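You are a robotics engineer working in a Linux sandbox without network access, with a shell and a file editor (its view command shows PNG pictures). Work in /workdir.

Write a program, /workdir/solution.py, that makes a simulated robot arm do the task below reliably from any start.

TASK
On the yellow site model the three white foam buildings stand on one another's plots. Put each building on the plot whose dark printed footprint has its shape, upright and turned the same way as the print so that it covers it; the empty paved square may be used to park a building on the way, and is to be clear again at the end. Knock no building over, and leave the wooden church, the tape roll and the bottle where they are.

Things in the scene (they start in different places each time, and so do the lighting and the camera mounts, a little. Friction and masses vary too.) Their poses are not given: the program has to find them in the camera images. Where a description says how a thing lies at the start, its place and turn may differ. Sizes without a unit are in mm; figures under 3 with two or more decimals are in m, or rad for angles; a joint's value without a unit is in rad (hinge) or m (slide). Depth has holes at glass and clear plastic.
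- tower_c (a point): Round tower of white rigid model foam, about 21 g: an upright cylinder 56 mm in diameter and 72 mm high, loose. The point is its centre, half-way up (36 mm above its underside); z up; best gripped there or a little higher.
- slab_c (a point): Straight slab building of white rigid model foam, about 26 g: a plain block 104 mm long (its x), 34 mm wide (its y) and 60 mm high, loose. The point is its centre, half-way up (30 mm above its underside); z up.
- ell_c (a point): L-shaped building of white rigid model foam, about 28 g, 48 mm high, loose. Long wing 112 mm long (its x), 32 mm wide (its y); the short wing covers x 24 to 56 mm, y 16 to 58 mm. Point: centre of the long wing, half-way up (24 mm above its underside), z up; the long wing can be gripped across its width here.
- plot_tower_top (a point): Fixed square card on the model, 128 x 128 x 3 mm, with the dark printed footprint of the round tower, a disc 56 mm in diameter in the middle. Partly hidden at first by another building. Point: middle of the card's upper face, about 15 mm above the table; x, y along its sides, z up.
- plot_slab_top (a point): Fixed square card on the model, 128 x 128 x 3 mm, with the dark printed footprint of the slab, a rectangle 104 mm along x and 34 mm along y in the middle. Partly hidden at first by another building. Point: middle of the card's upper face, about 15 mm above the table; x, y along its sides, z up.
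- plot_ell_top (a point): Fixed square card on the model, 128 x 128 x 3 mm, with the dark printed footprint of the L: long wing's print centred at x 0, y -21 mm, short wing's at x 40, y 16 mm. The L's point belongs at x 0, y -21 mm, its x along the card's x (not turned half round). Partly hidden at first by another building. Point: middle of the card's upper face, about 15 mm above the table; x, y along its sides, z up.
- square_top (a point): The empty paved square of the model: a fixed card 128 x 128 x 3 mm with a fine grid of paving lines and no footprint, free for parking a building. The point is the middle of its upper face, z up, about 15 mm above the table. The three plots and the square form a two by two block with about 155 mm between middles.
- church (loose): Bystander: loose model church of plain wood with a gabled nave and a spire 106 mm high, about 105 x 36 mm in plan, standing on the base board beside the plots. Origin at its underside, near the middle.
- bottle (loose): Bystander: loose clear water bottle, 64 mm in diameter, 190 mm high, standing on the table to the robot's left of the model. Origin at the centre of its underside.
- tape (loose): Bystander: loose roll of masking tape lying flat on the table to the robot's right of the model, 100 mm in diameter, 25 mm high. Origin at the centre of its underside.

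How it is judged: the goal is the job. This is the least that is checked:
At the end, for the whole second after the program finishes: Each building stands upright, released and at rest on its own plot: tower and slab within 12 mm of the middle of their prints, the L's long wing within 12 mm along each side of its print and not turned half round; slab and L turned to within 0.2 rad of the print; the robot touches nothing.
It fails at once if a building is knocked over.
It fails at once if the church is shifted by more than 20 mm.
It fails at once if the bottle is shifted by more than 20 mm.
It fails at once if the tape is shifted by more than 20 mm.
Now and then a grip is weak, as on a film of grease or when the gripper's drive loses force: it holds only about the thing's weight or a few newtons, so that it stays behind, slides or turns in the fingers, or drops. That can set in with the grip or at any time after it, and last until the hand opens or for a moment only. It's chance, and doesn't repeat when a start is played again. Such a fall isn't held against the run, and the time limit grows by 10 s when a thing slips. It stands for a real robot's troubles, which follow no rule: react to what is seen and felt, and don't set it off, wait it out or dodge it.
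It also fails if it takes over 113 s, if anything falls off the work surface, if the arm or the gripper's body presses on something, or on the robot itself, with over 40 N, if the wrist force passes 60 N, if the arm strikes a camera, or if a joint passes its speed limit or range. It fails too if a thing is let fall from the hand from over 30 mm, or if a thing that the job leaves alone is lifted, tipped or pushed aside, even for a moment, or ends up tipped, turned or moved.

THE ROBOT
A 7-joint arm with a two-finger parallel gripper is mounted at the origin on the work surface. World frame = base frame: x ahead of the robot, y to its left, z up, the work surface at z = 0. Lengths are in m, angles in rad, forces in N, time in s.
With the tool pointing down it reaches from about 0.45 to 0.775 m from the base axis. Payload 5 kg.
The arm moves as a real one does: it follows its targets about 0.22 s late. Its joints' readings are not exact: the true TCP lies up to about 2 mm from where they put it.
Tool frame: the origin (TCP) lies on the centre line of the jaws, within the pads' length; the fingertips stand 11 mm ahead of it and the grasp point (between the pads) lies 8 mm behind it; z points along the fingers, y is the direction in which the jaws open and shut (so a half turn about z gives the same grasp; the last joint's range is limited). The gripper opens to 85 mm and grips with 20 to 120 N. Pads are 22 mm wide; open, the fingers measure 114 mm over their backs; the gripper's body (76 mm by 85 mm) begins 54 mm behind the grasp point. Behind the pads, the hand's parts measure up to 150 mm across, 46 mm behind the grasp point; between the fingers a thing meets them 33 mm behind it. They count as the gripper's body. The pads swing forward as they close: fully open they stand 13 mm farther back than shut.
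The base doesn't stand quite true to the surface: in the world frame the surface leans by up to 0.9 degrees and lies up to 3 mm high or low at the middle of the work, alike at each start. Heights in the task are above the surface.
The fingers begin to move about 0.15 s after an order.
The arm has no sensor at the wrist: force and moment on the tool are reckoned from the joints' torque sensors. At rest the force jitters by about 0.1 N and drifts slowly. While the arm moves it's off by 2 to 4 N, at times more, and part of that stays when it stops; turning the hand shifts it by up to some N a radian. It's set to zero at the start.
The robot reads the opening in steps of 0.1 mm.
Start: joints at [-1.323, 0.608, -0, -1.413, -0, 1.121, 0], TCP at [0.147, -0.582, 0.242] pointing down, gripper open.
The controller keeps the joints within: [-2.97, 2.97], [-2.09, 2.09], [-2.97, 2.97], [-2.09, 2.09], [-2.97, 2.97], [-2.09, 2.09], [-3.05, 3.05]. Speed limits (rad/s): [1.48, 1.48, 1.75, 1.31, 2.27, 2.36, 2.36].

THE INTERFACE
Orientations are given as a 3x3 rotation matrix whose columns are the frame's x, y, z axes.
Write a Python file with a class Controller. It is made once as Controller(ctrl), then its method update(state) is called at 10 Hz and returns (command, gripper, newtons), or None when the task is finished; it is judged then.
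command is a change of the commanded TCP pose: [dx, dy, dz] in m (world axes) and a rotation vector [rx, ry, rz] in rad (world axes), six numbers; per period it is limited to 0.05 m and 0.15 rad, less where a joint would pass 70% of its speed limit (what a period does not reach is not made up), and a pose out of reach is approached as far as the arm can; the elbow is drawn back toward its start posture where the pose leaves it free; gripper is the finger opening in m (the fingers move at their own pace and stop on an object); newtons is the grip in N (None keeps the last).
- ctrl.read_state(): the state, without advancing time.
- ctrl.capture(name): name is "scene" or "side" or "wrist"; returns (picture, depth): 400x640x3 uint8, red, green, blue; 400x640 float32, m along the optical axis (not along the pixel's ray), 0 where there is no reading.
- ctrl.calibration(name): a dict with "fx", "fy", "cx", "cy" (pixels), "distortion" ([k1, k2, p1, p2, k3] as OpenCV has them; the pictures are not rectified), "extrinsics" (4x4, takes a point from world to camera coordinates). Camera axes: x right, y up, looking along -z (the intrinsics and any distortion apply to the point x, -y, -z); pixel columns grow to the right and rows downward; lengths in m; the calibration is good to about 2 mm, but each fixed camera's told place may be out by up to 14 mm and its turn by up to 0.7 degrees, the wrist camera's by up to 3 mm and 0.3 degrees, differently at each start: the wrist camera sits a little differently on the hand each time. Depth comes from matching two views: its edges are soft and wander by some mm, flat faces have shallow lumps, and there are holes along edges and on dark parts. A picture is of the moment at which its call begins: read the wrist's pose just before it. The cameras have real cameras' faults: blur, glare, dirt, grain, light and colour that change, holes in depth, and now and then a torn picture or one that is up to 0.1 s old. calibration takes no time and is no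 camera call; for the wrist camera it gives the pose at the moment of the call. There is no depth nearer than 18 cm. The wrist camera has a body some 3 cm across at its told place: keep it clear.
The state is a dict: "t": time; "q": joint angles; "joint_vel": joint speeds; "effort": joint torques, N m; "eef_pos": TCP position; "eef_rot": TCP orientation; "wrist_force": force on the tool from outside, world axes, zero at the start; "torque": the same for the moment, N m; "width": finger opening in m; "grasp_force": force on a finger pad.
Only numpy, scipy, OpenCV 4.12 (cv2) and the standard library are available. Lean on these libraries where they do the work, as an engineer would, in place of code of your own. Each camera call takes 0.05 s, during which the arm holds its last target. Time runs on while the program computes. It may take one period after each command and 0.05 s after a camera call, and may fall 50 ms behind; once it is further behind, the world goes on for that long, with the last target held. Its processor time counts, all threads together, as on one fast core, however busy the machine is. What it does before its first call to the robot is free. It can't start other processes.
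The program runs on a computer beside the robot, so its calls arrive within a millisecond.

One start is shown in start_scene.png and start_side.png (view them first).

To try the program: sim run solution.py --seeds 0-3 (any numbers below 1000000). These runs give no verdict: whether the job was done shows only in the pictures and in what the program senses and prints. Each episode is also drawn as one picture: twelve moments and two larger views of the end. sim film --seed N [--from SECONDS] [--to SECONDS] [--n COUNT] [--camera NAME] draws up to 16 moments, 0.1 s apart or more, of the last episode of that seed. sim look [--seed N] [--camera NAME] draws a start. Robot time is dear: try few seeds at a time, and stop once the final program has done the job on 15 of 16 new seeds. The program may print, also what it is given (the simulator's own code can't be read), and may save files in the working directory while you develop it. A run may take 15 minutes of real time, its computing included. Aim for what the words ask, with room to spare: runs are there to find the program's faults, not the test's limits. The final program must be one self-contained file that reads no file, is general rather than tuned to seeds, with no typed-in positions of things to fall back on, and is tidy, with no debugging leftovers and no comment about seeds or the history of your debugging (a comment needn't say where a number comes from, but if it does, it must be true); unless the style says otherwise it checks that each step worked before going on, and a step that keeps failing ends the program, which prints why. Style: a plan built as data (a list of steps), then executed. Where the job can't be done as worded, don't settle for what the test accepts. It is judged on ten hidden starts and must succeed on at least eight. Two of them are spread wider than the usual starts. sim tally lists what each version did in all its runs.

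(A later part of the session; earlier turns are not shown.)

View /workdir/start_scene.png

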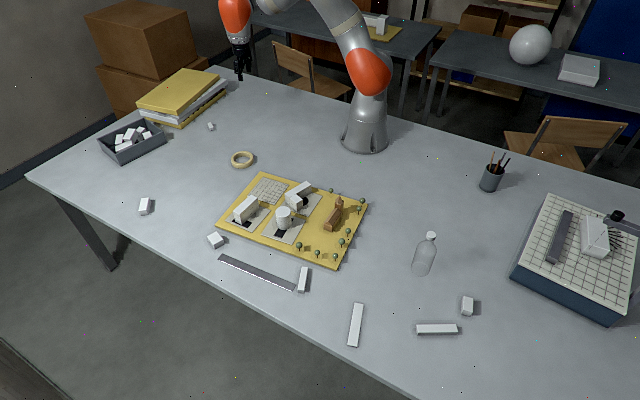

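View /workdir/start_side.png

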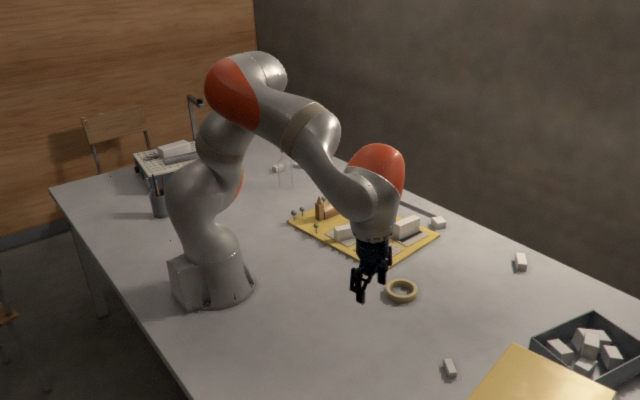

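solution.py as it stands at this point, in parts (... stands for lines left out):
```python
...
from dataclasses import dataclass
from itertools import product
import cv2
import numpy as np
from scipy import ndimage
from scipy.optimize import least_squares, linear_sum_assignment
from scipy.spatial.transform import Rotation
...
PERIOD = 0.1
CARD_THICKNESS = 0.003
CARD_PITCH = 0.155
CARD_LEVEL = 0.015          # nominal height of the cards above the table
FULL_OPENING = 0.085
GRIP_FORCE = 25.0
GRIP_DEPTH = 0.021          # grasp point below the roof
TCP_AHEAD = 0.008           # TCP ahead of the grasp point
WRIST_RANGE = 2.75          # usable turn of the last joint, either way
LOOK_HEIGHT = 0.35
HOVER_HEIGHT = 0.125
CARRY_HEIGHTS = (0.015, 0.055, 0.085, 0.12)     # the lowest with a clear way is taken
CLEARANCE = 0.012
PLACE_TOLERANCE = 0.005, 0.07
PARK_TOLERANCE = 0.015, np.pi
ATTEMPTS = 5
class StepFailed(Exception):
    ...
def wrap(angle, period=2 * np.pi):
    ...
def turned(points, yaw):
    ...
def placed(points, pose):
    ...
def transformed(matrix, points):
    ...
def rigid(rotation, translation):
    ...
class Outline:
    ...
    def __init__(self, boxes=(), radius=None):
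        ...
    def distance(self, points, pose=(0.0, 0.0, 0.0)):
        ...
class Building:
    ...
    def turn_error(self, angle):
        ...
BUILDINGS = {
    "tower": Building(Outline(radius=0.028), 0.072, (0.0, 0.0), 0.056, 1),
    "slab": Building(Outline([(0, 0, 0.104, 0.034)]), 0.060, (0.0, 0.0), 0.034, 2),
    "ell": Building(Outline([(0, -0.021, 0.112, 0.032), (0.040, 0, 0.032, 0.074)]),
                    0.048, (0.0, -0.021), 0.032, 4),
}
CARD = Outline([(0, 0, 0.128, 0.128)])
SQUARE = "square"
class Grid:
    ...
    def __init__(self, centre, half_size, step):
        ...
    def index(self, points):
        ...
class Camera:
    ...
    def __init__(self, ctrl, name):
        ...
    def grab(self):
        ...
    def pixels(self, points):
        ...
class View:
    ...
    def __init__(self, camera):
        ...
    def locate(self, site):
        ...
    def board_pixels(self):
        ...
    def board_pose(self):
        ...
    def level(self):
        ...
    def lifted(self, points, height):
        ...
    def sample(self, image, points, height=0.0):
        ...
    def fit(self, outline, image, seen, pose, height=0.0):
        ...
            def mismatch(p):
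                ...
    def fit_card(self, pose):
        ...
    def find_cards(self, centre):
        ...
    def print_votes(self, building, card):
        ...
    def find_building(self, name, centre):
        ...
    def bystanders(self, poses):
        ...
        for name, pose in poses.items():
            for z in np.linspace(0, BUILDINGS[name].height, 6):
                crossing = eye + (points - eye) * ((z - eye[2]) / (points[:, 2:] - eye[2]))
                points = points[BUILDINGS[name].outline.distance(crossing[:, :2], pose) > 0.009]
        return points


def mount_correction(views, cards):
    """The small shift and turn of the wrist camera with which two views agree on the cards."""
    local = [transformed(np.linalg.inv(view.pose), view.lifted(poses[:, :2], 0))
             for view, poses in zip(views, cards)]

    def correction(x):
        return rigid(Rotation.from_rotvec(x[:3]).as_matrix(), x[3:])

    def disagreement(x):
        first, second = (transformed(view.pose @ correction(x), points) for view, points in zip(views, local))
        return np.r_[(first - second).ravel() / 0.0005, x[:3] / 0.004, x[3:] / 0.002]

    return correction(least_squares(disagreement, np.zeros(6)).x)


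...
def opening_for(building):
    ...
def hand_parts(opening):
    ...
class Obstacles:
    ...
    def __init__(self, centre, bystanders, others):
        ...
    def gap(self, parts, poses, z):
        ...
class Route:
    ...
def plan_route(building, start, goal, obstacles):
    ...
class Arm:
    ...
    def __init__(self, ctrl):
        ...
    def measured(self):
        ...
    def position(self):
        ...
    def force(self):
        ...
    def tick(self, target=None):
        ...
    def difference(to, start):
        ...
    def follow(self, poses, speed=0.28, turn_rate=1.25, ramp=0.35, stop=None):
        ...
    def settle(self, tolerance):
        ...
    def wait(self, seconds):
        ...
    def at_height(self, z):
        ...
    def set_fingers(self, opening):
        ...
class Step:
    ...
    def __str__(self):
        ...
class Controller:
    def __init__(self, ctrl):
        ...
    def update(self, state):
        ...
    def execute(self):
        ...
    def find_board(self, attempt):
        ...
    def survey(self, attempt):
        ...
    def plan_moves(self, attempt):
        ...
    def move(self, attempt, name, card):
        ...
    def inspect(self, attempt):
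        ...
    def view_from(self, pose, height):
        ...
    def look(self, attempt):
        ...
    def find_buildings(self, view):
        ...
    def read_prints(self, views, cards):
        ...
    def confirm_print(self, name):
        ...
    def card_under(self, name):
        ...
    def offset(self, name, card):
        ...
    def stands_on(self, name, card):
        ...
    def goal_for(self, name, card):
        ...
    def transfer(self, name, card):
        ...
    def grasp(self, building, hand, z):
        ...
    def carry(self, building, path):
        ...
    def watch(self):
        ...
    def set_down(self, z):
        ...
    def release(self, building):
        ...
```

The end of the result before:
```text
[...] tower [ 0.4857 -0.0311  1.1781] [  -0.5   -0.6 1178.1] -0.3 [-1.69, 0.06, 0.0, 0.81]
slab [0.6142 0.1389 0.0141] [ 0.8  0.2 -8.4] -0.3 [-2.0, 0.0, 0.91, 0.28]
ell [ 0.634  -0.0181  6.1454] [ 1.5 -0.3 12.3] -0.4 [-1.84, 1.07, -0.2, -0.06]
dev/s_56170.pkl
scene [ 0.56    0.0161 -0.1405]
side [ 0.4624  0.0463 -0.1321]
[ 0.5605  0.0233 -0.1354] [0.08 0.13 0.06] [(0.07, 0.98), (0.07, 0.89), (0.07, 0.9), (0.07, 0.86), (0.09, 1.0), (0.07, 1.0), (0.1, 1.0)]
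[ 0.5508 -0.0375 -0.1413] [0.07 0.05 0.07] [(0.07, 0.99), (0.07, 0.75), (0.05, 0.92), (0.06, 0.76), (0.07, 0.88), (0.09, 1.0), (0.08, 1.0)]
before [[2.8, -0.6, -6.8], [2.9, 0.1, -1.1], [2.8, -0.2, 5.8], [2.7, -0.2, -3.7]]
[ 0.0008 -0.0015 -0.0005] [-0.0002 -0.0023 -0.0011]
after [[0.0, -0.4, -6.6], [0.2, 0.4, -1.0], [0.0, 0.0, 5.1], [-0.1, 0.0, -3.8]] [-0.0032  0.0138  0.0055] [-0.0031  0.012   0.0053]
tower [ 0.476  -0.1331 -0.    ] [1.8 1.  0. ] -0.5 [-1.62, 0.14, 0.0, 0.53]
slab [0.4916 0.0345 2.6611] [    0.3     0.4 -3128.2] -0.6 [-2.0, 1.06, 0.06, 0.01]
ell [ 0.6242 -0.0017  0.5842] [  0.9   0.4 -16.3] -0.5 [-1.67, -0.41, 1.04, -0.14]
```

```bash
cd /workdir; cat > dev/patch.py <<'E'

import pickle,os
_C=Controller
class Spy:
    def __init__(s,c,log): s.c=c;s.log=log
    def read_state(s): return s.c.read_state()
    def calibration(s,n): return s.c.calibration(n)
    def capture(s,n):
        st=s.c.read_state();cal=s.c.calibration(n);im,d=s.c.capture(n)
        s.log['frames'].append((n,st,cal,im,d.astype('f2'),s.log['phase']));return im,d
class Controller(_C):
    def __init__(s,c):
        s.log={'frames':[],'states':[],'phase':None,'routes':[]}
        super().__init__(Spy(c,s.log))
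    def update(s,st):
        r=super().update(st)
        s.log['states'].append((st,s.arm.target.copy(),s.log['phase']))
        if r is None:
            s.log['site']=s.arm.site;s.log['corr']=s.cameras['wrist'].correction
            fn='/workdir/dev/r_%d.pkl'%int(s.board[0]*1e5);print(fn)
            pickle.dump(s.log,open(fn,'wb'))
        return r
for _n in ('grasp','carry','set_down','release','view_from'):
    def _w(_f=getattr(_C,_n),_n=_n):
        def g(s,*a,**k):
            s.log['phase']=(_n,round(s.arm.state['t'],1),[n for n,b in BUILDINGS.items() if a and a[0] is b])
            if _n=='carry': print('   carry',s.log['phase'],'width',round(s.arm.state['width'],4),'grip',round(s.arm.state['grasp_force'],1),'q7',s.arm.state['q'][6].round(2),np.round(a[1][[0,20,-1]],3).tolist())
            return (yield from _f(s,*a,**k))
        return g
    setattr(Controller,_n,_w())
E
cat > dev/p1.py <<'E'
def _watch(s):
    s.cameras['wrist'].ctrl.capture('wrist'); return False
Controller.watch=_watch
E
cat solution.py dev/patch.py dev/p1.py > dev/run.py; sim run dev/run.py --seeds 0-1
```

```text
seed 0: stopped at 56.79 s: the program stopped with an error, or used up its computing time (56.79 s, 0.54 s of it while the program computed)
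  peaks (forces smoothed over 0.04 s; joint_speed as a share of its limit): {'wrist_N': 56.53, 'joint_speed': 0.53}
  printed:
    Traceback (most recent call last):
      File "/workdir/dev/run.py", line 772, in update
        pickle.dump(s.log,open(fn,'wb'))
        ~~~~~~~~~~~^^^^^^^^^^^^^^^^^^^^^
    OSError: [Errno 27] File too large
      0.1 s  find_board: done
      5.5 s  survey: done
    Plan: move ell square; move tower tower; move slab slab; move ell ell; inspect
      5.5 s  plan_moves: done
       carry ('carry', 10.1, ['ell']) width 0.0318 grip 25.1 q7 -0.43 [[0.567, -0.208, 0.034, 0.13], [0.485, -0.209, 0.034, 0.746], [0.408, -0.215, 0.034, 1.362]]
     18.9 s  move ell square: done
       carry ('carry', 22.9, ['tower']) width 0.0554 grip 26.0 q7 0.05 [[0.623, -0.099, 0.058, -0.265], [0.602, -0.178, 0.058, -0.265], [0.58, -0.256, 0.058, -0.265]]
     31.5 s  move tower tower: done
       carry ('carry', 35.4, ['slab']) width 0.0338 grip 25.1 q7 -0.07 [[0.465, -0.064, 0.046, -0.059], [0.538, -0.082, 0.046, -0.167], [0.61, -0.101, 0.046, -0.274]]
     43.9 s  move slab slab: done
       carry ('carry', 48.2, ['ell']) width 0.0318 grip 24.5 q7 1.1 [[0.41, -0.216, 0.034, -1.753], [0.426, -0.155, 0.034, -0.999], [0.451, -0.087, 0.034, -0.246]]
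     56.7 s  move ell ell: done
    tower: 1.9 mm and 0.000 rad from its print
    slab: 3.0 mm and 0.004 rad from its print
    ell: 3.1 mm and 0.002 rad from its print
     56.7 s  inspect: done
    /workdir/dev/r_52698.pkl
seed 1: stopped at 31.44 s: the force at the wrist passed 60 N (31.44 s, 0.35 s of it while the program computed)
  peaks (forces smoothed over 0.04 s; joint_speed as a share of its limit): {'wrist_N': 61.57, 'joint_speed': 0.47}
  printed:
      0.1 s  find_board: done
      6.3 s  survey: done
    Plan: move slab square; move ell ell; move tower tower; move slab slab; inspect
      6.3 s  plan_moves: done
       carry ('carry', 11.0, ['slab']) width 0.0338 grip 25.0 q7 -0.22 [[0.405, 0.152, 0.046, 0.722], [0.478, 0.169, 0.046, 0.43], [0.55, 0.186, 0.046, 0.139]]
     19.6 s  move slab square: done
       carry ('carry', 24.6, ['ell']) width 0.0317 grip 24.5 q7 2.27 [[0.429, 0.02, 0.034, -2.478], [0.403, 0.071, 0.034, -1.154], [0.406, 0.135, 0.034, 0.17]]
seed 0 drawn, picture: /workdir/pics/film_9_0.png
seed 1 drawn, picture: /workdir/pics/film_9_1.png
2 run
```

```bash
cd /workdir; ls -la dev/r_*; rm dev/r_*; python3 - <<'E'
s=open('dev/patch.py').read()
s=s.replace("s.log['frames'].append((n,st,cal,im,d.astype('f2'),s.log['phase']))","s.log['frames'].append((n,st,cal,im,d,s.log['phase']))")
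s=s.replace("""            pickle.dump(s.log,open(fn,'wb'))""","""            s.log['frames']=[(n,st,cal,cv2.imencode('.jpg',im,[1,95])[1],cv2.imencode('.png',np.rint(d*4000).clip(0,65535).astype('u2'))[1],ph) for n,st,cal,im,d,ph in s.log['frames']]
            fr=s.log.pop('frames');pickle.dump(s.log,open(fn,'wb'))
            for i in range(0,len(fr),30): pickle.dump(fr[i:i+30],open(fn+'.%02d'%(i//30),'wb'))""")
open('dev/patch.py','w').write(s)
E
cat >> dev/p1.py <<'E'
def _sd(s,z):
    arm=s.arm; s.log['phase']=('set_down',round(arm.state['t'],1),[])
    yield from arm.follow([arm.at_height(z+.003)],speed=.03,ramp=.2)
    yield from arm.wait(.4)
    rest=arm.force(); out=[]
    while arm.target[2]>z-.003:
        yield from arm.tick(arm.at_height(arm.target[2]-.0003))
        out.append((round((arm.target[2]-z)*1e3,1),round((arm.position()[2]-z)*1e3,2),round(arm.force()[2]-rest[2],1)))
        if arm.force()[2]-rest[2]>8: break
    for i in range(4):
        yield from arm.tick()
        out.append((round((arm.target[2]-z)*1e3,1),round((arm.position()[2]-z)*1e3,2),round(arm.force()[2]-rest[2],1)))
    print(' '.join('%g/%g/%g'%o for o in out))
Controller.set_down=_sd
E
cat solution.py dev/patch.py dev/p1.py > dev/run.py; sim run dev/run.py --seeds 1; ls -la dev/r_*
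```

```text
-rw-r--r-- 1 agent agent 67108864 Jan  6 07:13 dev/r_52698.pkl
seed 1: ran (79.37 s, 1.47 s of it while the program computed)
  peaks (forces smoothed over 0.04 s; joint_speed as a share of its limit): {'wrist_N': 48.52, 'joint_speed': 0.49}
  printed:
      0.1 s  find_board: done
      6.3 s  survey: done
    Plan: move slab square; move ell ell; move tower tower; move slab slab; inspect
      6.3 s  plan_moves: done
       carry ('carry', 11.0, ['slab']) width 0.0338 grip 24.9 q7 -0.25 [[0.404, 0.152, 0.046, 0.73], [0.477, 0.169, 0.046, 0.436], [0.55, 0.186, 0.046, 0.142]]
    2.7/3.04/0.3 2.4/2.9/0.3 2.1/2.68/0.2 1.8/2.4/0.4 1.5/2.12/0.5 1.2/1.82/0.6 0.9/1.53/1 0.6/1.23/0.9 0.3/0.94/0.8 -0/0.63/1.1 -0.3/0.34/1.3 -0.6/0.04/4.2 -0.9/-0.04/15 -0.9/-0.08/23 -0.9/-0.12/27.6 -0.9/-0.13/29.7 -0.9/-0.14/30.6
     20.9 s  move slab square: done
       carry ('carry', 25.9, ['ell']) width 0.0317 grip 24.5 q7 2.28 [[0.429, 0.02, 0.034, -2.479], [0.403, 0.071, 0.034, -1.154], [0.405, 0.135, 0.034, 0.171]]
    2.7/3.02/0.1 2.4/2.87/-0.3 2.1/2.66/0.1 1.8/2.39/0.4 1.5/2.1/0.1 1.2/1.8/0.2 0.9/1.51/0.4 0.6/1.2/0.2 0.3/0.91/0.4 -0/0.62/0.4 -0.3/0.32/0 -0.6/0.02/0.1 -0.9/-0.25/10.2 -0.9/-0.33/29.2 -0.9/-0.37/39.1 -0.9/-0.37/43.6 -0.9/-0.38/45.6
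     37.2 s  move ell ell: it stands 6 mm and 0.00 rad off
       carry ('carry', 41.4, ['ell']) width 0.0317 grip 24.8 q7 0.19 [[0.411, 0.136, 0.034, 0.172], [0.408, 0.135, 0.034, 0.171], [0.405, 0.135, 0.034, 0.171]]
    2.7/3.02/-0.1 2.4/2.88/-0.4 2.1/2.65/-0.5 1.8/2.4/-0.1 1.5/2.11/-0.8 1.2/1.82/-1 0.9/1.53/-1.4 0.6/1.21/-1.2 0.3/0.93/-0.7 -0/0.62/-0.9 -0.3/0.31/-0.9 -0.6/0.07/13.2 -0.6/0.01/30.8 -0.6/-0.03/39.9 -0.6/-0.04/44.3 -0.6/-0.05/46.3
     48.8 s  move ell ell: done
       carry ('carry', 52.8, ['tower']) width 0.0554 grip 25.8 q7 1.39 [[0.577, 0.025, 0.058, -1.444], [0.502, 0.015, 0.058, -1.444], [0.427, 0.006, 0.058, -1.444]]
    2.7/3.02/0 2.4/2.89/0.1 2.1/2.66/0.3 1.8/2.4/-0.1 1.5/2.11/-0.2 1.2/1.8/-0.5 0.9/1.52/-0.7 0.6/1.22/-0.7 0.3/0.92/-1 -0/0.63/-1.4 -0.3/0.33/-1 -0.6/0.04/-1.2 -0.9/-0.27/-1 -1.2/-0.57/-0.9 -1.5/-0.87/-0.9 -1.8/-1.17/-0.9 -2.1/-1.47/-0.8 -2.4/-1.77/-0.9 -2.7/-2.07/-1.1 -3/-2.38/-1.5 -3/-2.65/-1.4 -3/-2.85/-1.5 -3/-2.95/-1.6 -3/-2.97/-1.6
     63.3 s  move tower tower: done
       carry ('carry', 67.5, ['slab']) width 0.0338 grip 25.7 q7 0.25 [[0.55, 0.186, 0.046, 0.137], [0.564, 0.111, 0.046, 0.16], [0.579, 0.037, 0.046, 0.182]]
    2.7/3.03/0.4 2.4/2.87/0.2 2.1/2.65/0.4 1.8/2.39/0.2 1.5/2.11/0.6 1.2/1.81/0.4 0.9/1.5/0.6 0.6/1.22/0.2 0.3/0.92/-0.1 -0/0.61/-0.3 -0.3/0.34/4.4 -0.6/0.27/14.1 -0.6/0.23/22.3 -0.6/0.2/26.9 -0.6/0.21/29.1 -0.6/0.19/30.4
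     77.3 s  move slab slab: done
    tower: 2.3 mm and 0.000 rad from its print
    slab: 1.9 mm and 0.002 rad from its print
    ell: 0.4 mm and 0.006 rad from its print
     77.3 s  inspect: done
    /workdir/dev/r_47532.pkl
seed 1 drawn, picture: /workdir/pics/film_10_1.png
1 run
-rw-r--r-- 1 agent agent  453698 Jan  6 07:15 dev/r_47532.pkl
-rw-r--r-- 1 agent agent 4308889 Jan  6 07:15 dev/r_47532.pkl.00
-rw-r--r-- 1 agent agent 2986497 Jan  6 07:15 dev/r_47532.pkl.01
-rw-r--r-- 1 agent agent 4324553 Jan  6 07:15 dev/r_47532.pkl.02
-rw-r--r-- 1 agent agent 4649838 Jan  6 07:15 dev/r_47532.pkl.03
-rw-r--r-- 1 agent agent 1191159 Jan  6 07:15 dev/r_47532.pkl.04
```

```bash
cd /workdir; cat > dev/ld.py <<'E'
import pickle,glob,cv2,numpy as np
def load(fn):
    L=pickle.load(open(fn,'rb'));fr=[]
    for f in sorted(glob.glob(fn+'.*')): fr+=pickle.load(open(f,'rb'))
    L['frames']=[(n,st,cal,cv2.imdecode(im,1),cv2.imdecode(d,-1).astype('f4')/4000,ph) for n,st,cal,im,d,ph in fr]
    return L
E
cat > dev/c.py <<'E'
import sys;sys.path.insert(0,'dev')
from ld import *
L=load(sys.argv[1]);ph={}
for f in L['frames']:
    if f[5] and f[5][0]=='carry': ph.setdefault(f[5][1],[]).append(f)
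rows=[]
for k,fs in ph.items():
    row=[]
    for i in np.linspace(0,len(fs)-1,4).astype(int):
        f=fs[i];im=np.clip(f[3][...,::-1]*(220/np.percentile(f[3],97)),0,255).astype('u1')[:,140:600].copy()
        cv2.putText(im,'%.1f w%.1f g%.0f'%(f[1]['t'],f[1]['width']*1e3,f[1]['grasp_force']),(5,20),0,.6,(0,0,255),2);row.append(im)
    rows.append(np.hstack(row))
cv2.imwrite('dev/a.png',cv2.resize(np.vstack(rows),None,fx=.85,fy=.85,interpolation=cv2.INTER_AREA))
for st,t,p in L['states'][::3]:
    if p and p[0] in('carry','set_down') : print(round(st['t'],1),p[0][0],round(st['width']*1e3,1),round(st['grasp_force'],1),end=' | ')
E
python3 dev/c.py dev/r_47532.pkl
```

View /workdir/dev/a.png

```text
11.3 c 33.8 24.9 | 11.8 c 33.8 24.9 | 12.2 c 33.8 24.9 | 12.7 c 33.8 24.9 | 13.1 c 33.8 24.9 | 13.6 c 33.8 24.9 | 14.0 c 33.8 24.9 | 14.5 c 33.8 24.9 | 14.9 s 33.8 24.9 | 15.2 s 33.8 24.9 | 15.5 s 33.8 24.9 | 15.8 s 33.8 24.9 | 16.1 s 33.8 24.9 | 16.4 s 33.8 24.9 | 16.7 s 33.8 24.9 | 17.0 s 33.8 24.9 | 17.3 s 33.8 26.4 | 17.6 s 33.8 28.1 | 26.2 c 31.7 24.8 | 26.7 c 31.7 24.8 | 27.1 c 31.7 24.8 | 27.6 c 31.7 24.8 | 28.0 c 31.7 24.8 | 28.5 c 31.7 24.8 | 28.9 c 31.7 24.8 | 29.4 c 31.7 24.8 | 29.8 c 31.7 24.8 | 30.3 c 31.7 24.8 | 30.7 c 31.7 24.8 | 31.2 c 31.7 24.8 | 31.5 s 31.7 24.8 | 31.8 s 31.7 24.8 | 32.1 s 31.7 24.8 | 32.4 s 31.7 24.8 | 32.7 s 31.7 24.8 | 33.0 s 31.7 24.8 | 33.3 s 31.7 24.8 | 33.6 s 31.7 24.8 | 33.9 s 31.7 29.5 | 41.7 c 31.7 24.8 | 42.1 c 31.7 24.8 | 42.6 c 31.7 24.8 | 43.0 s 31.7 24.8 | 43.2 s 31.7 24.8 | 43.5 s 31.7 24.8 | 43.9 s 31.7 24.8 | 44.1 s 31.7 24.8 | 44.5 s 31.7 24.8 | 44.8 s 31.7 24.8 | 45.0 s 31.7 24.8 | 45.4 s 31.7 28.3 | 53.1 c 55.4 26.5 | 53.5 c 55.4 26.5 | 54.0 c 55.9 4.0 | 54.4 c 55.9 2.6 | 54.9 c 55.9 2.6 | 55.3 c 55.9 2.6 | 55.8 c 55.9 2.6 | 56.2 c 55.9 2.6 | 56.6 c 55.9 2.6 | 56.9 s 55.9 2.6 | 57.2 s 55.9 2.6 | 57.5 s 55.9 2.6 | 57.8 s 55.9 2.6 | 58.1 s 55.9 2.6 | 58.4 s 55.9 2.6 | 58.7 s 55.9 2.6 | 59.0 s 55.9 2.7 | 59.3 s 55.9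 2.8 | 59.6 s 55.9 2.8 | 59.9 s 55.9 2.6 | 67.7 c 33.8 25.5 | 68.1 c 33.8 25.4 | 68.6 c 33.8 25.4 | 69.0 c 33.8 25.4 | 69.5 c 33.8 25.4 | 69.9 c 33.8 25.4 | 70.4 c 33.8 25.4 | 70.8 c 33.8 25.4 | 71.3 c 33.8 25.4 | 71.6 s 33.8 25.4 | 71.9 s 33.8 25.4 | 72.2 s 33.8 25.4 | 72.5 s 33.8 25.4 | 72.8 s 33.8 25.4 | 73.1 s 33.8 25.4 | 73.4 s 33.8 25.4 | 73.7 s 33.8 27.0 | 74.0 s 33.8 28.8 |
```

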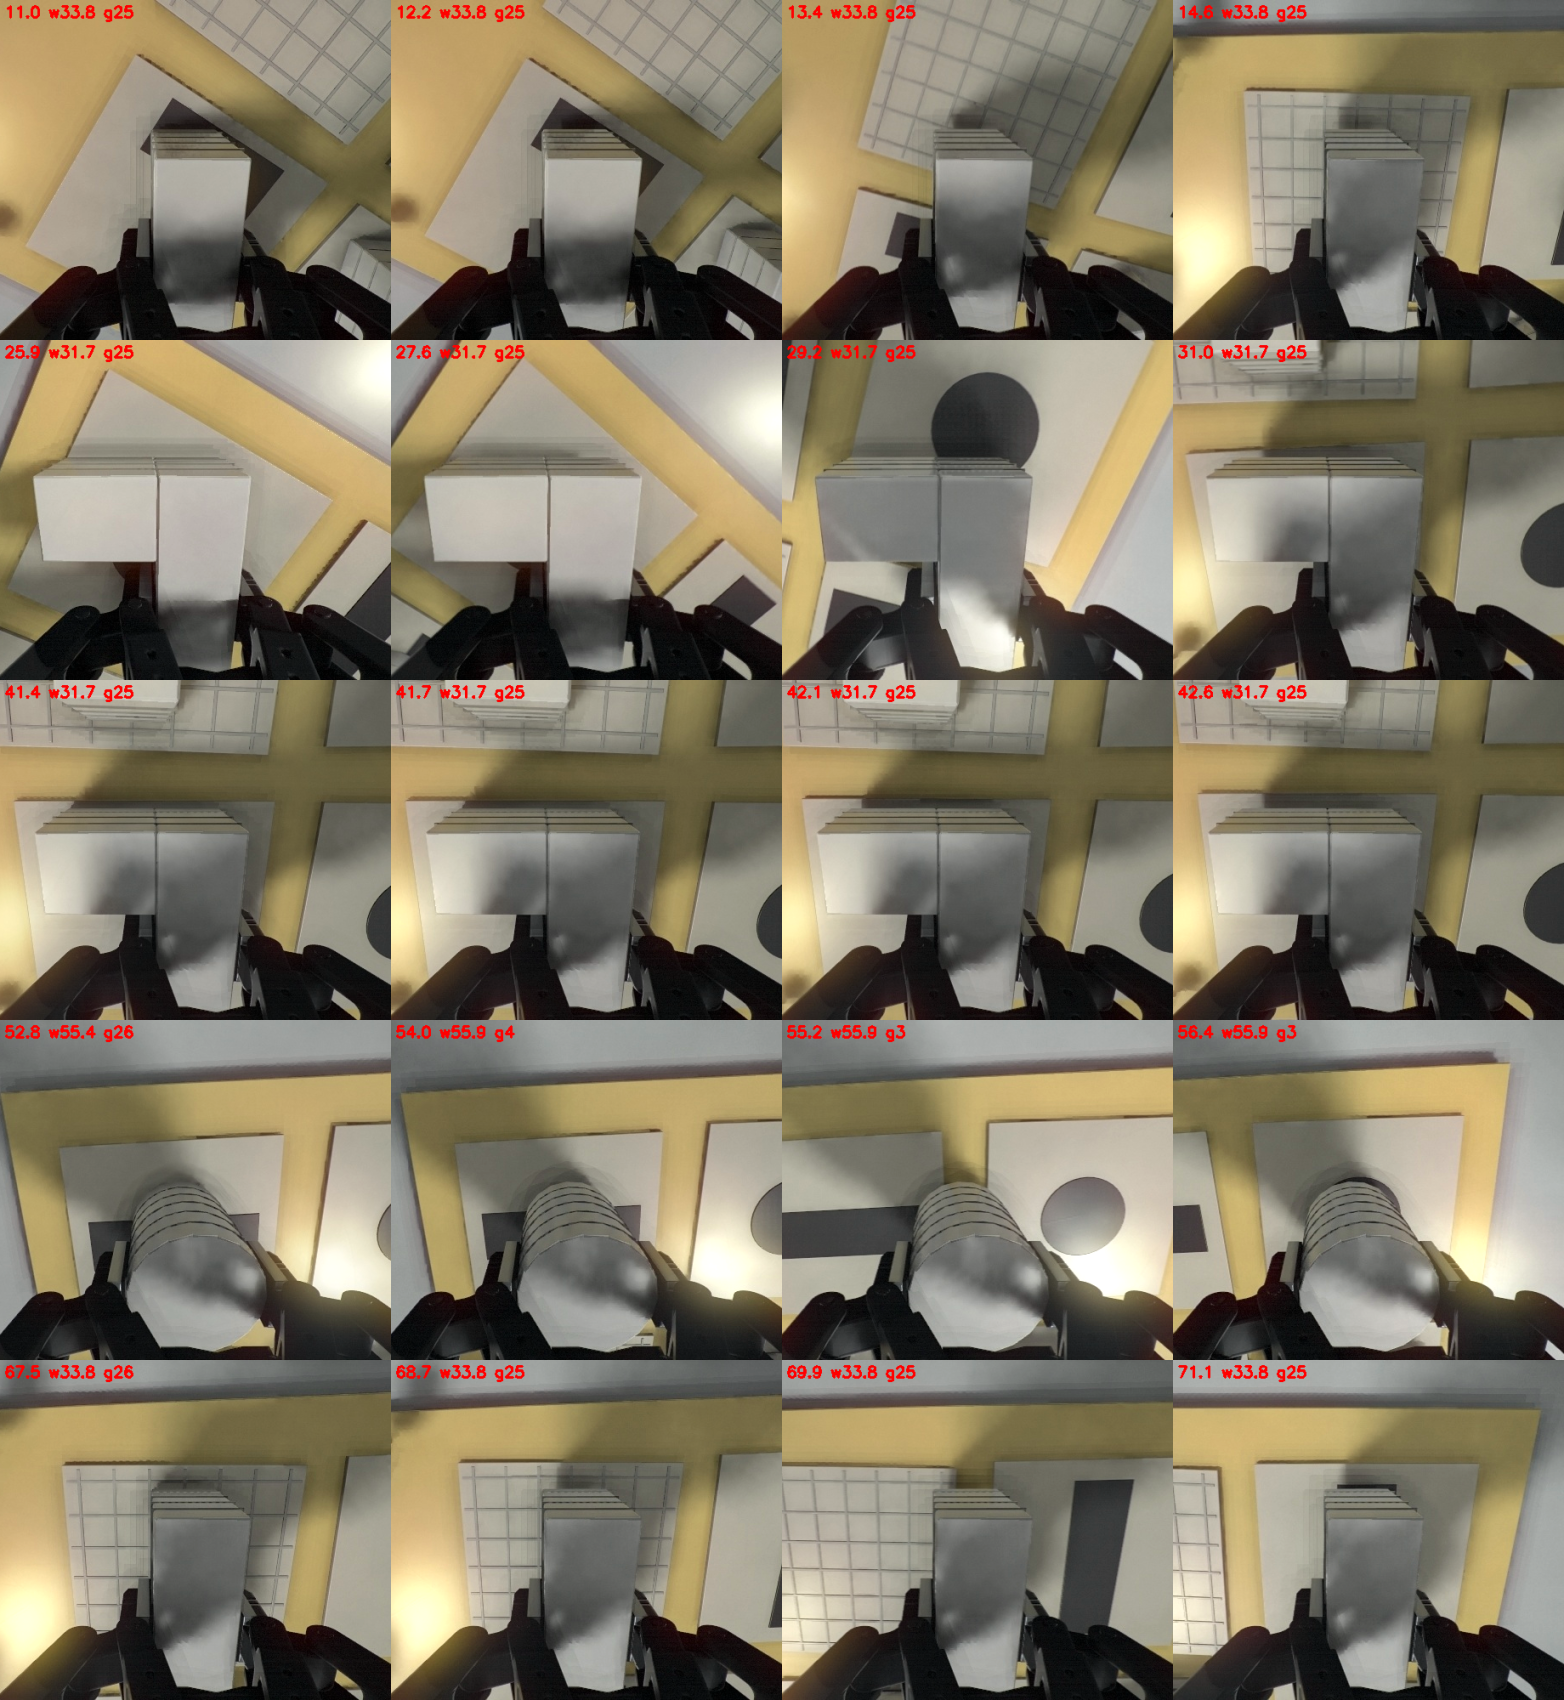

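```bash
cd /workdir; python3 - <<'E'
s=open('solution.py').read()
s=s.replace('''def mount_correction(''','''class SlipWatch:
    """Tracks the floor lines of the held building, which keep still in the picture unless it slips."""

    SEARCH = 24     # pixels, up and down

    def __init__(self, camera, building, building_to_world):
        self.camera = camera
        picture, _, pose = camera.grab()
        to_camera = np.linalg.inv(pose @ camera.correction) @ building_to_world
        rim, normals = building.outline.rim, building.outline.normals
        towards = np.linalg.inv(to_camera)[:2, 3] - building.grip_point
        towards /= np.linalg.norm(towards)
        depth = rim @ towards
        wall = rim[(normals @ towards > 0.8) & (depth > depth.max() - 0.02)]
        corners = np.vstack([np.c_[wall - 0.003 * towards, np.full(len(wall), building.height)],
                             np.c_[wall, np.full(len(wall), building.height * 0.35)]])
        self.mask = np.zeros(picture.shape[:2], np.uint8)
        cv2.fillConvexPoly(self.mask, cv2.convexHull(camera.pixels(transformed(to_camera, corners)).astype(np.int32)), 1)
        self.mask = cv2.erode(self.mask, np.ones((1, 21)))
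        x, y, width, height = cv2.boundingRect(self.mask)
        self.window = np.s_[y - self.SEARCH:y + height + self.SEARCH, x:x + width]
        self.mask = self.mask[y:y + height, x:x + width]
        self.reference = self.lines(picture)[self.SEARCH:-self.SEARCH]

    def lines(self, picture):
        grey = np.log(picture[self.window].astype(np.float32).mean(2) + 4)
        return np.tanh((cv2.GaussianBlur(grey, (0, 0), 2.5, sigmaY=0.9) - cv2.GaussianBlur(grey, (0, 0), 2.5)) / 0.04)

    def shift(self):
        """How many pixels the building has moved in the picture, or None if it is not recognised."""
        match = cv2.matchTemplate(self.lines(self.camera.grab()[0]), self.reference, cv2.TM_CCORR_NORMED,
                                  mask=self.mask).ravel()
        self.match = match
        return abs(int(match.argmax()) - self.SEARCH) if match.max() > 0.45 else None


def mount_correction(''',1)
open('solution.py','w').write(s)
E
cat > dev/w.py <<'E'
import sys;sys.path[:0]=['dev','.']
from ld import *
import solution as S
L=load(sys.argv[1]);ph={}
for f in L['frames']:
    if f[5] and f[5][0]=='carry': ph.setdefault(f[5][1],[]).append(f)
class F:
    def calibration(s,n): return s.f[2]
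    def capture(s,n): return s.f[3],s.f[4]
out=[]
for k,fs in ph.items():
    c=F();c.f=fs[0];cam=S.Camera(c,'wrist');cam.correction=L['corr'];name=fs[0][5][2][0];b=S.BUILDINGS[name]
    st=fs[0][1];T=S.rigid(st['eef_rot'],st['eef_pos'])@S.rigid(np.diag([1,-1,-1.]),(0,0,0))@S.rigid(np.eye(3),-np.r_[b.grip_point,b.height-.029])
    w=S.SlipWatch(cam,b,T);r=[]
    im=cam.grab()[0].copy();v=im[w.window][24:-24];v[w.mask>0]=v[w.mask>0]//2+np.uint8([0,100,0]);out.append(im[80:380,140:500])
    for f in fs[1:]:
        c.f=f;d=w.shift();m=w.match;r.append('%s:%.2f/%.2f'%(d,m[24],np.r_[m[:21],m[28:]].max()))
    print(name,' '.join(r))
cv2.imwrite('dev/a.png',np.hstack(out))
E
python3 dev/w.py dev/r_47532.pkl
```

View /workdir/dev/a.png

```text
slab 0:1.00/0.45 0:1.00/0.43 0:1.00/0.43 0:1.00/0.44 0:0.99/0.43 0:0.99/0.43 0:0.99/0.44 0:0.99/0.45 0:0.99/0.46 0:0.98/0.46 0:0.98/0.45 0:0.97/0.45 0:0.97/0.43 0:0.96/0.40 0:0.95/0.40 0:0.93/0.42 0:0.92/0.43 0:0.91/0.44 0:0.90/0.45 0:0.89/0.47 0:0.87/0.47 0:0.83/0.50 0:0.80/0.49 0:0.77/0.54
ell 0:1.00/0.38 0:0.99/0.42 0:0.99/0.41 0:0.99/0.39 0:0.99/0.36 0:0.99/0.32 0:0.99/0.31 0:0.99/0.30 0:0.99/0.27 0:0.99/0.27 0:0.98/0.28 0:0.96/0.31 0:0.94/0.33 0:0.89/0.38 1:0.88/0.38 1:0.71/0.48 1:0.71/0.47 0:0.67/0.47 0:0.66/0.46 0:0.68/0.46 0:0.57/0.54 6:0.52/0.59 6:0.46/0.61 6:0.34/0.64 6:0.22/0.68 6:0.19/0.69 6:0.21/0.68 6:0.21/0.67 6:0.25/0.64 6:0.30/0.60 1:0.33/0.57 1:0.42/0.53 1:0.45/0.52 1:0.55/0.45
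ell 0:1.00/0.34 0:1.00/0.34 0:1.00/0.34 0:0.99/0.33 0:0.98/0.33 0:0.97/0.33 0:0.97/0.33 0:0.97/0.34
tower 0:1.00/0.45 0:0.99/0.43 0:0.99/0.43 0:0.99/0.43 0:0.99/0.44 0:0.99/0.44 0:0.99/0.43 0:0.99/0.44 0:0.99/0.44 0:0.99/0.43 0:0.99/0.43 0:0.99/0.43 0:0.99/0.44 0:0.99/0.43 0:0.99/0.44 0:0.99/0.44 0:0.99/0.44 0:0.99/0.45 0:0.98/0.45 0:0.98/0.45 0:0.98/0.46 0:0.98/0.46 0:0.98/0.45 0:0.98/0.47
slab 0:1.00/0.38 0:1.00/0.38 0:0.99/0.39 0:1.00/0.38 0:0.99/0.38 0:0.99/0.38 0:0.99/0.38 0:0.99/0.38 0:0.99/0.38 0:0.99/0.38 0:0.99/0.39 0:0.99/0.39 0:0.99/0.39 0:0.99/0.39 0:0.99/0.39 0:0.99/0.39 0:0.99/0.39 0:0.99/0.39 0:0.98/0.39 0:0.98/0.39 0:0.98/0.39 0:0.98/0.39 0:0.98/0.39 0:0.98/0.41
```

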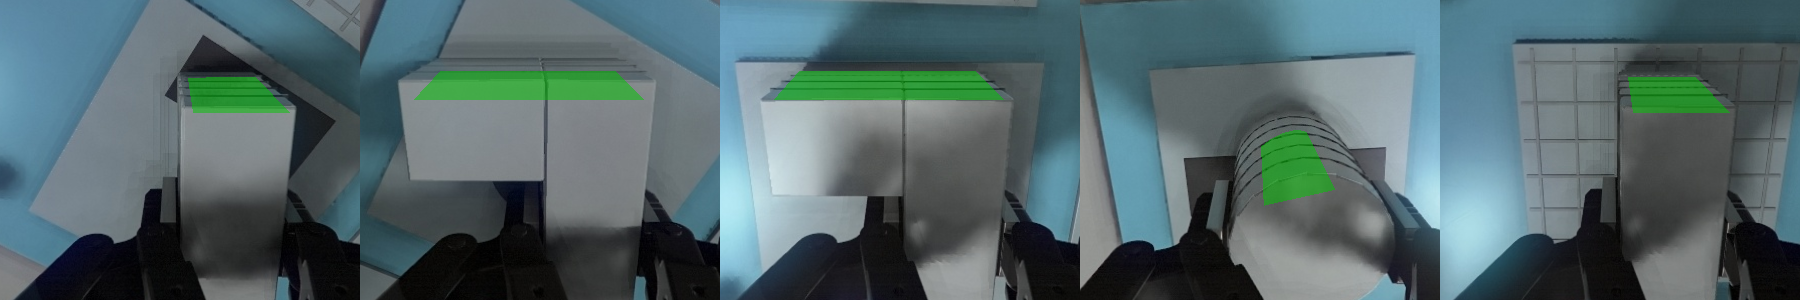

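```bash
cd /workdir; python3 - <<'E'
s=open('solution.py').read()
a=s.index('class SlipWatch');b=s.index('def mount_correction(')
s=s[:a]+'''class SlipWatch:
    """Tracks the floor lines of the held building, which keep still in the picture unless it slips.

    Each picture is compared with the one before, as the light on the lines changes along the way.
    """

    SEARCH = 16     # pixels, up and down

    def __init__(self, camera, building, building_to_world):
        self.camera = camera
        picture, _, pose = camera.grab()
        to_camera = np.linalg.inv(pose @ camera.correction) @ building_to_world
        towards = np.linalg.inv(to_camera)[:2, 3] - building.grip_point
        towards /= np.linalg.norm(towards)
        rim, normals = building.outline.rim, building.outline.normals
        wall = rim[(normals @ towards > 0.8) & (rim @ towards > (rim @ towards).max() - 0.02)]
        corners = np.vstack([np.c_[wall - 0.003 * towards, np.full(len(wall), building.height)],
                             np.c_[wall, np.full(len(wall), building.height * 0.35)]])
        hull = cv2.convexHull(camera.pixels(transformed(to_camera, corners)).astype(np.int32))
        mask = cv2.erode(cv2.fillConvexPoly(np.zeros(picture.shape[:2], np.uint8), hull, 1), np.ones((1, 21)))
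        x, y, width, height = cv2.boundingRect(mask)
        self.window = np.s_[y - self.SEARCH:y + height + self.SEARCH, x:x + width]
        self.mask = mask[y:y + height, x:x + width]
        self.last = self.lines(picture)
        self.shift = 0.0        # pixels moved since the grasp
        self.misses = 0         # pictures in a row that were not like the last good one

    def lines(self, picture):
        grey = np.log(picture[self.window].astype(np.float32).mean(2) + 4)
        detail = cv2.GaussianBlur(grey, (0, 0), 2.5, sigmaY=0.9) - cv2.GaussianBlur(grey, (0, 0), 2.5)
        return np.tanh(detail / 0.04)

    def update(self):
        lines = self.lines(self.camera.grab()[0])
        match = cv2.matchTemplate(lines, self.last[self.SEARCH:-self.SEARCH], cv2.TM_CCORR_NORMED,
                                  mask=self.mask).ravel()
        self.match = match
        best = 1 + int(match[1:-1].argmax())
        if match[best] > 0.7 and abs(best - self.SEARCH) <= 2:
            before, peak, after = match[best - 1:best + 2]
            self.shift += best - self.SEARCH + 0.5 * (before - after) / (before - 2 * peak + after)
            self.last, self.misses = lines, 0
        else:
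            self.misses += 1


'''+s[b:]
open('solution.py','w').write(s)
s=open('dev/w.py').read()
s=s.replace("[24:-24]","[16:-16]").replace("d=w.shift();m=w.match;r.append('%s:%.2f/%.2f'%(d,m[24],np.r_[m[:21],m[28:]].max()))","w.update();m=w.match;r.append('%.1f:%.2f'%(w.shift,m[16]))")
open('dev/w.py','w').write(s)
E
python3 dev/w.py dev/r_47532.pkl
```

```text
slab -0.0:1.00 -0.0:1.00 -0.0:1.00 0.0:1.00 0.0:1.00 0.0:1.00 0.1:1.00 0.1:1.00 0.2:0.99 0.2:0.99 0.2:1.00 0.3:1.00 0.3:1.00 0.3:1.00 0.4:1.00 0.4:0.99 0.4:1.00 0.5:1.00 0.5:1.00 0.5:1.00 0.6:0.99 0.6:0.98 0.6:0.98 0.6:0.99
ell 0.1:1.00 0.1:0.99 0.1:1.00 0.2:1.00 0.3:1.00 0.3:1.00 0.3:1.00 0.4:1.00 0.4:1.00 0.5:0.99 0.7:0.99 0.9:0.99 1.0:0.99 1.2:0.99 1.4:0.99 1.6:0.94 1.7:0.98 1.8:0.92 1.8:0.97 1.7:0.89 1.8:0.92 1.9:0.95 2.0:0.96 2.2:0.92 2.3:0.94 2.4:0.93 2.5:0.98 2.6:0.98 2.7:0.98 2.7:0.97 2.8:0.98 2.8:0.98 2.9:0.99 2.9:0.97
ell 0.0:1.00 0.0:1.00 0.0:1.00 0.1:0.99 0.1:1.00 0.1:0.99 0.1:1.00 0.2:1.00
tower -0.0:1.00 -0.0:0.99 -0.0:1.00 -0.0:0.99 -0.0:0.99 -0.1:0.99 -0.0:1.00 0.0:0.99 0.0:0.99 0.0:0.99 0.0:0.99 0.0:0.99 0.0:0.99 -0.0:0.99 -0.0:0.99 -0.0:0.99 -0.0:0.99 -0.0:0.99 -0.0:0.99 -0.0:1.00 -0.0:1.00 -0.1:0.99 -0.0:1.00 -0.1:0.99
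slab 0.0:1.00 -0.0:1.00 -0.0:1.00 -0.0:1.00 -0.0:1.00 -0.0:1.00 -0.0:1.00 -0.0:1.00 -0.0:1.00 -0.0:1.00 -0.1:1.00 -0.1:1.00 -0.1:1.00 -0.1:1.00 -0.1:1.00 -0.1:1.00 -0.1:1.00 -0.1:1.00 -0.1:1.00 -0.1:1.00 -0.1:1.00 -0.1:1.00 -0.2:1.00 -0.2:1.00
```

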